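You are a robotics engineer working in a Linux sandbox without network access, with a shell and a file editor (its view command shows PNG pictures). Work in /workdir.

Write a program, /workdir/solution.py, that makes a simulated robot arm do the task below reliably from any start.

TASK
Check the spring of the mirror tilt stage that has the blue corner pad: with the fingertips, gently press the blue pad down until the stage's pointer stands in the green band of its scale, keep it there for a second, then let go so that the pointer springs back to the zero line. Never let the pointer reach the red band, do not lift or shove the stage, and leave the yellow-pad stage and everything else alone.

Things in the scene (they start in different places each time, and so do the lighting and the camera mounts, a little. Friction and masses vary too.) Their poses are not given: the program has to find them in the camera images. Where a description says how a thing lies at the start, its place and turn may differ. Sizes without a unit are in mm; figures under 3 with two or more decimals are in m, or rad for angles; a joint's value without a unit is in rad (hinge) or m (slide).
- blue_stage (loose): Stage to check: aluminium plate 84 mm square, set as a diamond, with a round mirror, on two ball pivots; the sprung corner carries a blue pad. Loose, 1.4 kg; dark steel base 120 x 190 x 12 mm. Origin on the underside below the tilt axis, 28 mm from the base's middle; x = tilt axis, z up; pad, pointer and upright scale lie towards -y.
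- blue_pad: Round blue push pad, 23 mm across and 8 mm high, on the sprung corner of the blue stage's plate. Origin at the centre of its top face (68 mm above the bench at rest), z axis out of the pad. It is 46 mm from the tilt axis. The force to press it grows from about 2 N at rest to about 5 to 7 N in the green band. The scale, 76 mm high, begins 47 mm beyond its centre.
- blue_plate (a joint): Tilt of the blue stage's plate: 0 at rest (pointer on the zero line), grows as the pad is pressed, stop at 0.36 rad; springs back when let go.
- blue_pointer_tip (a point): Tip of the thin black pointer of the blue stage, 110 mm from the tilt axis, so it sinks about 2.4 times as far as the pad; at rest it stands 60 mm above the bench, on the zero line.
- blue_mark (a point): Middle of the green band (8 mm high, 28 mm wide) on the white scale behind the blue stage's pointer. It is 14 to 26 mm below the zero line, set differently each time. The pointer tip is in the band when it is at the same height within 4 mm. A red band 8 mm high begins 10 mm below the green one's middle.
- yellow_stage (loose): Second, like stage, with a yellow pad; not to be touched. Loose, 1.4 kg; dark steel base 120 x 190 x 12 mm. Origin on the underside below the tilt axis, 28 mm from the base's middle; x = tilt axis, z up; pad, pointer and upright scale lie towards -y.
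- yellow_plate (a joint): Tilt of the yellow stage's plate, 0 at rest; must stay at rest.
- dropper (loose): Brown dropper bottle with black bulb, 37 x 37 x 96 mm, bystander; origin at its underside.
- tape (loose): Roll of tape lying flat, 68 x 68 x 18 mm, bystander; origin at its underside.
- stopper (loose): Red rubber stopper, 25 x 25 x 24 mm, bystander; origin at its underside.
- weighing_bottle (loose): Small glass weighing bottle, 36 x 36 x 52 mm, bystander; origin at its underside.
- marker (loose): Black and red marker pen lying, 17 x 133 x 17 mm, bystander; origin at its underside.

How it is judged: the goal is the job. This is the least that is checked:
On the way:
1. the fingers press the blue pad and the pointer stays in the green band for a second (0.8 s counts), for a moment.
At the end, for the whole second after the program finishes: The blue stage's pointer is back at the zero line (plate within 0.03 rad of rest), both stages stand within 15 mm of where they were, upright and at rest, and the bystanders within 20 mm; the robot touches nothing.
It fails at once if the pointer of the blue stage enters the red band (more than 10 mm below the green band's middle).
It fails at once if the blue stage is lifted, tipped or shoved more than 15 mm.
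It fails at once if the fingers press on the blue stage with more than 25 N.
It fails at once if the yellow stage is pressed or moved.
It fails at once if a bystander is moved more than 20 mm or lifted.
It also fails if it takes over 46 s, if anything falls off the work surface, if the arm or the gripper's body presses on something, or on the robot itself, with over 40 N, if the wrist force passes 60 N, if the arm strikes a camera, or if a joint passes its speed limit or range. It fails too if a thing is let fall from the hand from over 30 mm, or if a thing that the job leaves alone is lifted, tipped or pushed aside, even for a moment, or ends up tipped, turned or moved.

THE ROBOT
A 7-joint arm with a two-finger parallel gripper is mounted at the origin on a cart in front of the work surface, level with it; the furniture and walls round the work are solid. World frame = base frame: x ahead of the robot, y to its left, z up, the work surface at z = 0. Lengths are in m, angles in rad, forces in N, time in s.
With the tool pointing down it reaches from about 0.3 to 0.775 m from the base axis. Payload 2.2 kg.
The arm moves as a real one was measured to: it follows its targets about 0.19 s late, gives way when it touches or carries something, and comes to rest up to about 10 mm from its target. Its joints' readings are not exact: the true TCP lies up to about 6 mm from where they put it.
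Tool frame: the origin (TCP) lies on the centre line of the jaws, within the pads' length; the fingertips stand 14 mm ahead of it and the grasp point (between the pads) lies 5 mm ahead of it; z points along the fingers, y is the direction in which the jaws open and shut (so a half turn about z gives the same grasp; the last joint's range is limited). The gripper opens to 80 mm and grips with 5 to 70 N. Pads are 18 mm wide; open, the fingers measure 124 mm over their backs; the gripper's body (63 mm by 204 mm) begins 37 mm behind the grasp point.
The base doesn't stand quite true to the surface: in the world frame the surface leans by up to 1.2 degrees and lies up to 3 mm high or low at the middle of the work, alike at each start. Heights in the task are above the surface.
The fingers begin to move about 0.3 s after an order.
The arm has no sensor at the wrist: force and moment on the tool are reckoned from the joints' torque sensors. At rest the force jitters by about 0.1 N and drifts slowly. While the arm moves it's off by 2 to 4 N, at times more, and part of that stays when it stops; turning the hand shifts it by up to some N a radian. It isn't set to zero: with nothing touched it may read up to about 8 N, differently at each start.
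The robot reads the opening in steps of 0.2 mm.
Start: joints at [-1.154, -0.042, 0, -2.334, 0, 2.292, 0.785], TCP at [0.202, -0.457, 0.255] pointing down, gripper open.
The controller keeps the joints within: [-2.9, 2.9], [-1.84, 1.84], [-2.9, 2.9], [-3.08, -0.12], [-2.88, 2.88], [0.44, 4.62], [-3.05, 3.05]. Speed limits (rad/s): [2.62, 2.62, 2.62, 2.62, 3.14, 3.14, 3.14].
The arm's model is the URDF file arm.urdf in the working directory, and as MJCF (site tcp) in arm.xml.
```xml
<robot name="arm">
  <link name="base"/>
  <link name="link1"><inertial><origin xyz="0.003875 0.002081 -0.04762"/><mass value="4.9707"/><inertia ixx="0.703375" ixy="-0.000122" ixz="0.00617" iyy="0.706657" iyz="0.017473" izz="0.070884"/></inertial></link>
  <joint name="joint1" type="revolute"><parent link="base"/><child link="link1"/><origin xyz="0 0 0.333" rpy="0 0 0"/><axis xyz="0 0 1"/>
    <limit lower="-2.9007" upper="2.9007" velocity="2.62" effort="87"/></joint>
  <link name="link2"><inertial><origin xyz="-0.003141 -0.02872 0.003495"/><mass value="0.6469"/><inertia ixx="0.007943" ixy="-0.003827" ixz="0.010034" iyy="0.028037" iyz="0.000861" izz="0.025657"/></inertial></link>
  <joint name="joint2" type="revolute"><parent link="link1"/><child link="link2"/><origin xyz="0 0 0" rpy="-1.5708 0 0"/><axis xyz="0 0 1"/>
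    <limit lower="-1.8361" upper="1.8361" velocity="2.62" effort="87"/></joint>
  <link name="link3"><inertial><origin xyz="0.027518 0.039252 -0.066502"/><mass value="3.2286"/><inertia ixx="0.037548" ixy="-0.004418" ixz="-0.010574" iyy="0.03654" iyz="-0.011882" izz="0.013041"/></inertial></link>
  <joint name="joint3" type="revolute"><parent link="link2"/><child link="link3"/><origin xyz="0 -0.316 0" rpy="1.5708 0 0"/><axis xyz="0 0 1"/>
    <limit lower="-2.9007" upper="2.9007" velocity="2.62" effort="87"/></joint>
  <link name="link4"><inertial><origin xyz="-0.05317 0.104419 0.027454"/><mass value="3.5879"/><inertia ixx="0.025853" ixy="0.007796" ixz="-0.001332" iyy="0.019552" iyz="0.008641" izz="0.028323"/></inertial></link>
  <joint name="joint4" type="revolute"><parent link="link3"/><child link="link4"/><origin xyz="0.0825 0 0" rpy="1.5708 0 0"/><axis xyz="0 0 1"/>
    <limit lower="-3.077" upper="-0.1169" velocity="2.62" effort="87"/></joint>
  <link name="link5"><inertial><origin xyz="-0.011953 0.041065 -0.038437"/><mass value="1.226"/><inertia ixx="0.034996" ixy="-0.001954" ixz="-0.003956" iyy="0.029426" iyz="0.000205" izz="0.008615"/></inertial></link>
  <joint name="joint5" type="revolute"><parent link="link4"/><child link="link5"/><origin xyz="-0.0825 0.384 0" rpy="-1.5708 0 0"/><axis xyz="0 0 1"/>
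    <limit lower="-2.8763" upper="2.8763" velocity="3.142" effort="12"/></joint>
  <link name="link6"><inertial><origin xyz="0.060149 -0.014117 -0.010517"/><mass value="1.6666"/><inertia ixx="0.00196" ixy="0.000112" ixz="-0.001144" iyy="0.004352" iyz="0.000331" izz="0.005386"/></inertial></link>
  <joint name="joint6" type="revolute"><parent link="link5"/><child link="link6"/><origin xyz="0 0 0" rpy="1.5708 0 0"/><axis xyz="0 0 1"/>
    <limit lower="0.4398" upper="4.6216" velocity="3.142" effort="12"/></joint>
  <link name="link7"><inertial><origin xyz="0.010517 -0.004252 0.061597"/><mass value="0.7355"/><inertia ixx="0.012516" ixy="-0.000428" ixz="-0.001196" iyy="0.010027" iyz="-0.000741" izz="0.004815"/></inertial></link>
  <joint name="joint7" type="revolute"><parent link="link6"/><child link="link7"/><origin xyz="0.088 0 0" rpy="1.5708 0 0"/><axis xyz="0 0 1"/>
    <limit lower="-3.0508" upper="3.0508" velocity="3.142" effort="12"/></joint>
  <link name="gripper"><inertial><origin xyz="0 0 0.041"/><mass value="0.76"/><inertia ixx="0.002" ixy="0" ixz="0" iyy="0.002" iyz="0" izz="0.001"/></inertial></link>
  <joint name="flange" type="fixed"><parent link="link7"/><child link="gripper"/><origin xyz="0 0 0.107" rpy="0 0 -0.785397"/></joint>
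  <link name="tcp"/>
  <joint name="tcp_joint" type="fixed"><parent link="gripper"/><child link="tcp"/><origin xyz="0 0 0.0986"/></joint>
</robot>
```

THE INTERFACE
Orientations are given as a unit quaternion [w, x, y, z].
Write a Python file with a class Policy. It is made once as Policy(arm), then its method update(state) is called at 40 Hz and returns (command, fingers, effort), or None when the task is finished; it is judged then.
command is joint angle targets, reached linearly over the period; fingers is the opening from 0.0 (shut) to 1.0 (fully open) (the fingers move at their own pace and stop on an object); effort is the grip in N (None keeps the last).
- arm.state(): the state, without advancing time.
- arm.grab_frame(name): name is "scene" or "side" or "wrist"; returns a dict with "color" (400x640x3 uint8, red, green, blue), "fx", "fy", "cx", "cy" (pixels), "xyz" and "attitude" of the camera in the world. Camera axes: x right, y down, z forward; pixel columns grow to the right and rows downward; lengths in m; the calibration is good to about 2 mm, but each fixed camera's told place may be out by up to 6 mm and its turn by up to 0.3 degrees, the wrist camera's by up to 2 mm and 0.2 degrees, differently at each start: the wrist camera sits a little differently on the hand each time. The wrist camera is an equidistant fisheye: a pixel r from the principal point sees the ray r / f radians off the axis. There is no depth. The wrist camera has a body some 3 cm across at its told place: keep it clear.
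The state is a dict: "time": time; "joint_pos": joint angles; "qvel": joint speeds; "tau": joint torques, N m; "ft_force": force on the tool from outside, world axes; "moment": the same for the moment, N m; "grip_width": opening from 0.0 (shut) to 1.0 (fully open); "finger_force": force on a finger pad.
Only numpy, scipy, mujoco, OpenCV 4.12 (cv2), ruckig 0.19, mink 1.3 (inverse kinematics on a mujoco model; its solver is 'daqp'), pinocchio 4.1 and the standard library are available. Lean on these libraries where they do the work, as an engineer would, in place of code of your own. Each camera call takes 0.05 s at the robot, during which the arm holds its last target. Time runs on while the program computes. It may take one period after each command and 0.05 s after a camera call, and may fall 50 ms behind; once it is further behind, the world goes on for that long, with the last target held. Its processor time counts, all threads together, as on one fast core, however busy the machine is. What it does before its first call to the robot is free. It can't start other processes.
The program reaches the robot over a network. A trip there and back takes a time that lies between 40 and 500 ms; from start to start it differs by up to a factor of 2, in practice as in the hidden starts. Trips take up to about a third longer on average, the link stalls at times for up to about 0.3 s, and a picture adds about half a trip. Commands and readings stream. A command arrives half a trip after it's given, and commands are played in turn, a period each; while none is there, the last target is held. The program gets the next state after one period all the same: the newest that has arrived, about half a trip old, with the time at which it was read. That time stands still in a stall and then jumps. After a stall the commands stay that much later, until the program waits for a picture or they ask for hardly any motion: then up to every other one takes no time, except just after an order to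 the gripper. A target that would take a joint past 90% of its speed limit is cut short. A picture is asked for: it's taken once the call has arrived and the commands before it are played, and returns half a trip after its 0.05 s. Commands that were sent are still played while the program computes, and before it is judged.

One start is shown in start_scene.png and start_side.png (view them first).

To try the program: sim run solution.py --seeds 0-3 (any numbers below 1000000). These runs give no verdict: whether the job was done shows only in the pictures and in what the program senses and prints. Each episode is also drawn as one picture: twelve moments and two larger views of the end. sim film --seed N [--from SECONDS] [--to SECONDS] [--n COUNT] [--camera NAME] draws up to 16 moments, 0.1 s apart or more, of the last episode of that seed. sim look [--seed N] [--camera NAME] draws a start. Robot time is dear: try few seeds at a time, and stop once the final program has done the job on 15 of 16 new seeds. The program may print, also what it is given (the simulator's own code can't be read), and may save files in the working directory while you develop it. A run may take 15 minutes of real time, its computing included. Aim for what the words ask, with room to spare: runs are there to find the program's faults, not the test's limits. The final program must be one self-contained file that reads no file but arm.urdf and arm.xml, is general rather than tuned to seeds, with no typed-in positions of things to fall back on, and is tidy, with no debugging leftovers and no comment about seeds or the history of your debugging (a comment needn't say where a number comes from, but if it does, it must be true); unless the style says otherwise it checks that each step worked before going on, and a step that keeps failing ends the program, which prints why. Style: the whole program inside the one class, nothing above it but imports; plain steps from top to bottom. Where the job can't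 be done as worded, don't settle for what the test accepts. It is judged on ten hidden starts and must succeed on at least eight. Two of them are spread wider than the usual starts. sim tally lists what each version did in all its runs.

View /workdir/start_scene.png

View /workdir/start_side.png

```bash
cd /workdir; ls -la; cat arm.xml; sim --help; nproc
```

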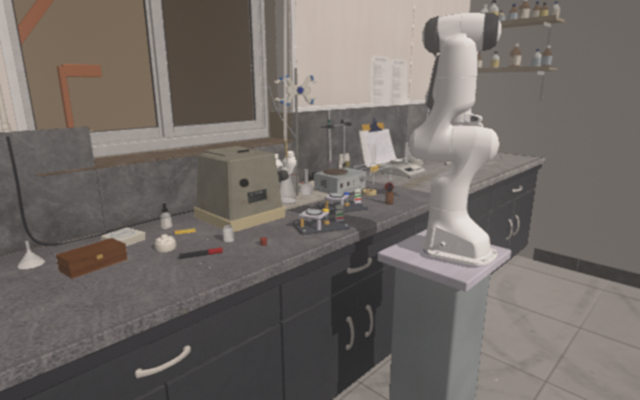

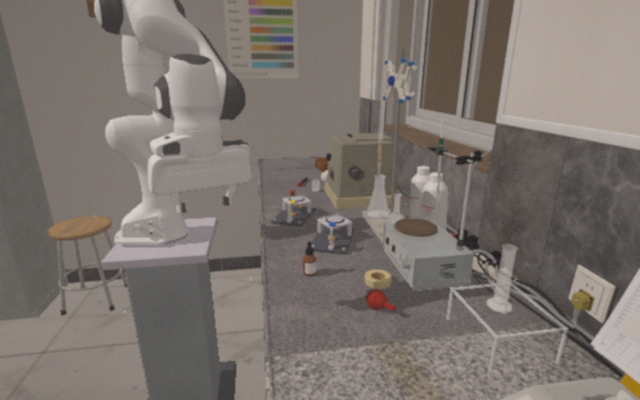

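```text
total 688
drwxr-xr-x  3 agent agent   4096 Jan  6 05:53 .
drwxr-xr-x 23 root  root    4096 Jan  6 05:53 ..
-rw-r--r--  1 agent agent   3568 Jan  1  1970 arm.urdf
-rw-r--r--  1 agent agent   2538 Jan  1  1970 arm.xml
drwxr-xr-x  2 agent agent   4096 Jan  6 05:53 pics
-rw-r--r--  1 agent agent 292791 Jan  1  1970 start_scene.png
-rw-r--r--  1 agent agent 388684 Jan  1  1970 start_side.png
<mujoco model="arm">
  <compiler angle="radian" eulerseq="XYZ"/>
  <worldbody>
    <body name="link1" pos="0 0 0.333" euler="0 0 0">
      <joint name="joint1" axis="0 0 1" range="-2.9007 2.9007" armature="0.175"/>
      <inertial pos="0.003875 0.002081 -0.04762" mass="4.9707" fullinertia="0.703375 0.706657 0.070884 -0.000122 0.00617 0.017473"/>
      <body name="link2" pos="0 0 0" euler="-1.5708 0 0">
        <joint name="joint2" axis="0 0 1" range="-1.8361 1.8361" armature="0.14"/>
        <inertial pos="-0.003141 -0.02872 0.003495" mass="0.6469" fullinertia="0.007943 0.028037 0.025657 -0.003827 0.010034 0.000861"/>
        <body name="link3" pos="0 -0.316 0" euler="1.5708 0 0">
          <joint name="joint3" axis="0 0 1" range="-2.9007 2.9007" armature="0.111"/>
          <inertial pos="0.027518 0.039252 -0.066502" mass="3.2286" fullinertia="0.037548 0.03654 0.013041 -0.004418 -0.010574 -0.011882"/>
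          <body name="link4" pos="0.0825 0 0" euler="1.5708 0 0">
            <joint name="joint4" axis="0 0 1" range="-3.077 -0.1169" armature="0.136"/>
            <inertial pos="-0.05317 0.104419 0.027454" mass="3.5879" fullinertia="0.025853 0.019552 0.028323 0.007796 -0.001332 0.008641"/>
            <body name="link5" pos="-0.0825 0.384 0" euler="-1.5708 0 0">
              <joint name="joint5" axis="0 0 1" range="-2.8763 2.8763" armature="0.0451"/>
              <inertial pos="-0.011953 0.041065 -0.038437" mass="1.226" fullinertia="0.034996 0.029426 0.008615 -0.001954 -0.003956 0.000205"/>
              <body name="link6" pos="0 0 0" euler="1.5708 0 0">
                <joint name="joint6" axis="0 0 1" range="0.4398 4.6216" armature="0.0313"/>
                <inertial pos="0.060149 -0.014117 -0.010517" mass="1.6666" fullinertia="0.00196 0.004352 0.005386 0.000112 -0.001144 0.000331"/>
                <body name="link7" pos="0.088 0 0" euler="1.5708 0 0">
                  <joint name="joint7" axis="0 0 1" range="-3.0508 3.0508" armature="0.0281"/>
                  <inertial pos="0.010517 -0.004252 0.061597" mass="0.7355" fullinertia="0.012516 0.010027 0.004815 -0.000428 -0.001196 -0.000741"/>
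                  <body name="gripper" pos="0 0 0.107" euler="0 0 -0.785397">
                    <inertial pos="0 0 0.041" mass="0.76" diaginertia="0.002 0.002 0.001"/>
                    <site name="tcp" pos="0 0 0.0986"/>
                  </body>
                </body>
              </body>
            </body>
          </body>
        </body>
      </body>
    </body>
  </worldbody>
</mujoco>usage: sim [-h] {run,look,film,tally} ...

positional arguments:
  {run,look,film,tally}

options:
  -h, --help            show this help message and exit
4
```

```bash
cd /workdir; sim run --help; sim look --help; sim film --help; sim look --seed 1; sim look --seed 2 --camera wrist; ls pics; python -c "
import cv2
for n,b in (('scene',(270,160,420,250)),('side',(250,170,400,280))):
    im=cv2.imread(f'start_{n}.png'); print(im.shape)
    cv2.imwrite(f'/tmp/{n}.png',cv2.resize(im[b[1]:b[3],b[0]:b[2]],None,fx=7,fy=7,interpolation=cv2.INTER_CUBIC))
"
```

View /tmp/scene.png

View /tmp/side.png

```text
usage: sim run [-h] [--seeds SEEDS] [--film] program

positional arguments:
  program

options:
  -h, --help     show this help message and exit
  --seeds SEEDS
  --film
usage: sim look [-h] [--seed SEED] [--camera CAMERA]

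options:
  -h, --help       show this help message and exit
  --seed SEED
  --camera CAMERA
usage: sim film [-h] [--seed SEED] [--from START] [--to STOP] [--n N]
                [--camera CAMERA]

options:
  -h, --help       show this help message and exit
  --seed SEED
  --from START
  --to STOP
  --n N
  --camera CAMERA
picture: /workdir/pics/look_1.png
picture: /workdir/pics/look_2.png
look_1.png
look_2.png
(400, 640, 3)
(400, 640, 3)
```

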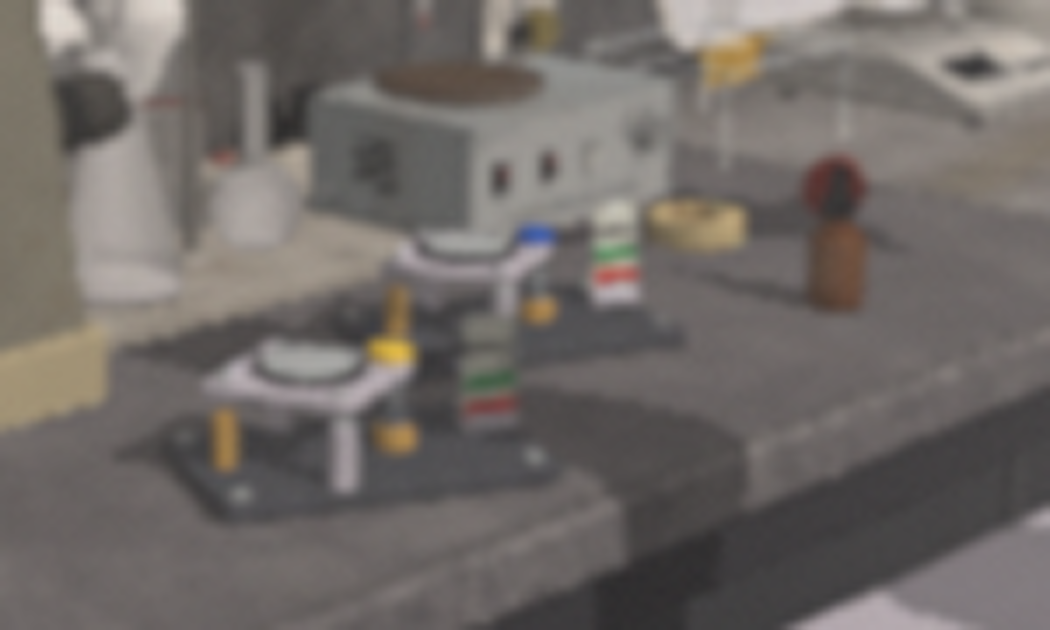

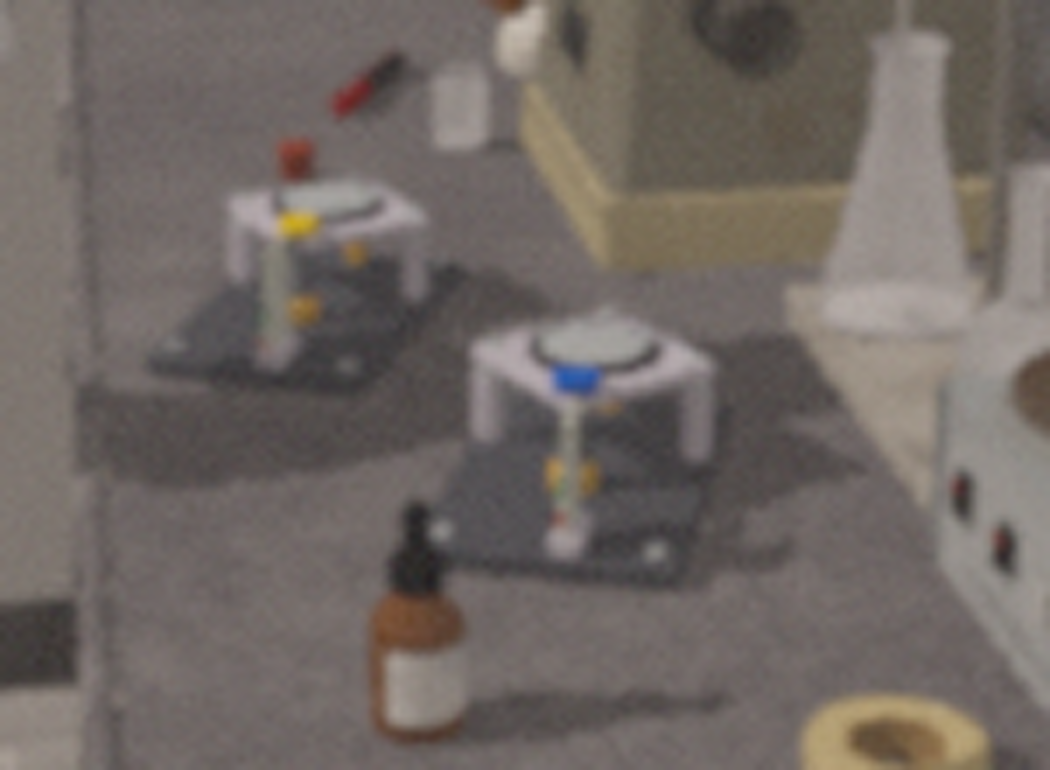

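View /workdir/pics/look_1.png

View /workdir/pics/look_2.png

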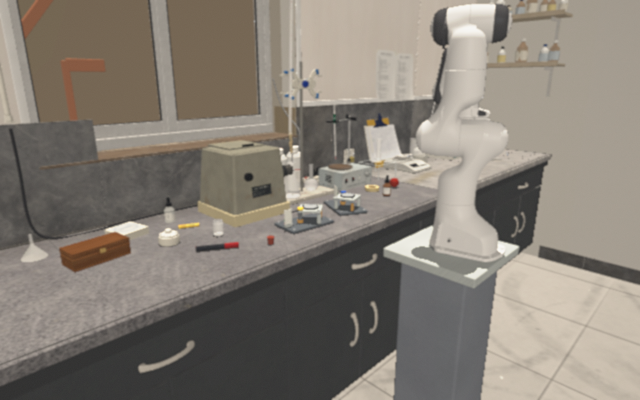

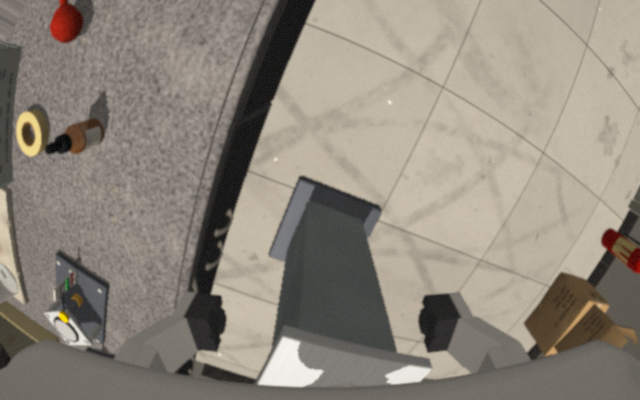

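```bash
cd /workdir; for s in 0 1 2 3 4 5 6 7 8 9 10 11; do sim look --seed $s --camera side >/dev/null; cp pics/look_$s.png /tmp/side_$s.png; sim look --seed $s --camera scene >/dev/null; cp pics/look_$s.png /tmp/scene_$s.png; done; python -c "
import cv2,numpy as np
for n,b in (('scene',(240,150,430,260)),('side',(230,160,420,300))):
    ims=[cv2.resize(cv2.imread(f'/tmp/{n}_{s}.png')[b[1]:b[3],b[0]:b[2]],None,fx=2.6,fy=2.6,interpolation=cv2.INTER_CUBIC) for s in range(12)]
    cv2.imwrite(f'/tmp/{n}.png',np.vstack([np.hstack(ims[i:i+3]) for i in range(0,12,3)]))
"
```

View /tmp/scene.png

View /tmp/side.png

```text
cp: cannot stat 'pics/look_0.png': No such file or directory
cp: cannot stat 'pics/look_0.png': No such file or directory
[ WARN:0@0.010] global loadsave.cpp:275 findDecoder imread_('/tmp/scene_0.png'): can't open/read file: check file path/integrity
Traceback (most recent call last):
  File "<string>", line 4, in <module>
    ims=[cv2.resize(cv2.imread(f'/tmp/{n}_{s}.png')[b[1]:b[3],b[0]:b[2]],None,fx=2.6,fy=2.6,interpolation=cv2.INTER_CUBIC) for s in range(12)]
                    ~~~~~~~~~~~~~~~~~~~~~~~~~~~~~~~^^^^^^^^^^^^^^^^^^^^^
TypeError: 'NoneType' object is not subscriptable
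```

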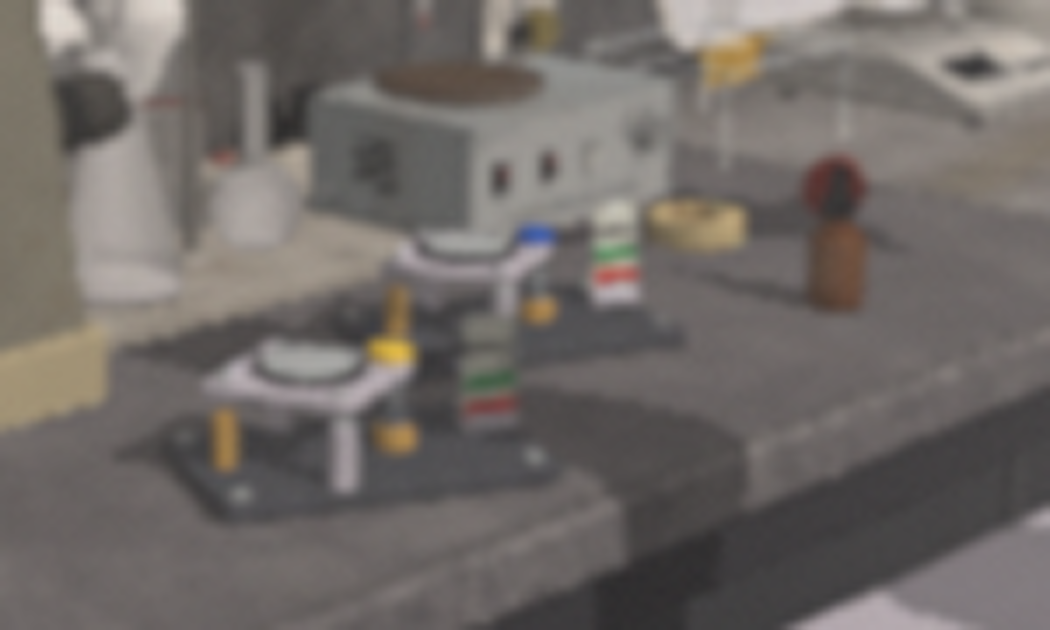

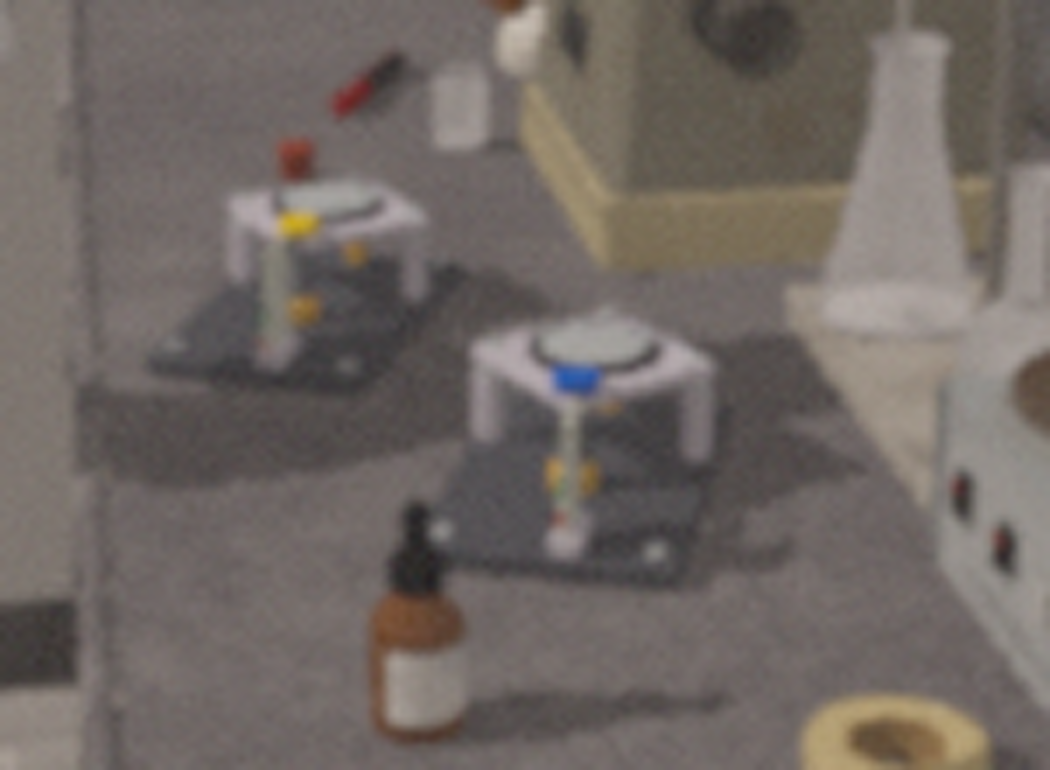

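```bash
cd /workdir; ls pics; sim look --seed 0 --camera side; cp start_scene.png /tmp/scene_0.png; cp start_side.png /tmp/side_0.png; python -c "
import cv2,numpy as np
for n,b in (('scene',(240,150,430,260)),('side',(230,160,420,300))):
    ims=[cv2.resize(cv2.imread(f'/tmp/{n}_{s}.png')[b[1]:b[3],b[0]:b[2]],None,fx=2.6,fy=2.6,interpolation=cv2.INTER_CUBIC) for s in range(12)]
    cv2.imwrite(f'/tmp/{n}.png',np.vstack([np.hstack(ims[i:i+3]) for i in range(0,12,3)]))
"
```

View /tmp/scene.png

View /tmp/side.png

```text
look_1.png
look_10.png
look_11.png
look_12.png
look_13.png
look_14.png
look_15.png
look_16.png
look_17.png
look_18.png
look_19.png
look_2.png
look_20.png
look_21.png
look_22.png
look_23.png
look_24.png
look_25.png
look_26.png
look_3.png
look_4.png
look_5.png
look_6.png
look_7.png
look_8.png
look_9.png
picture: /workdir/pics/look_27.png
```

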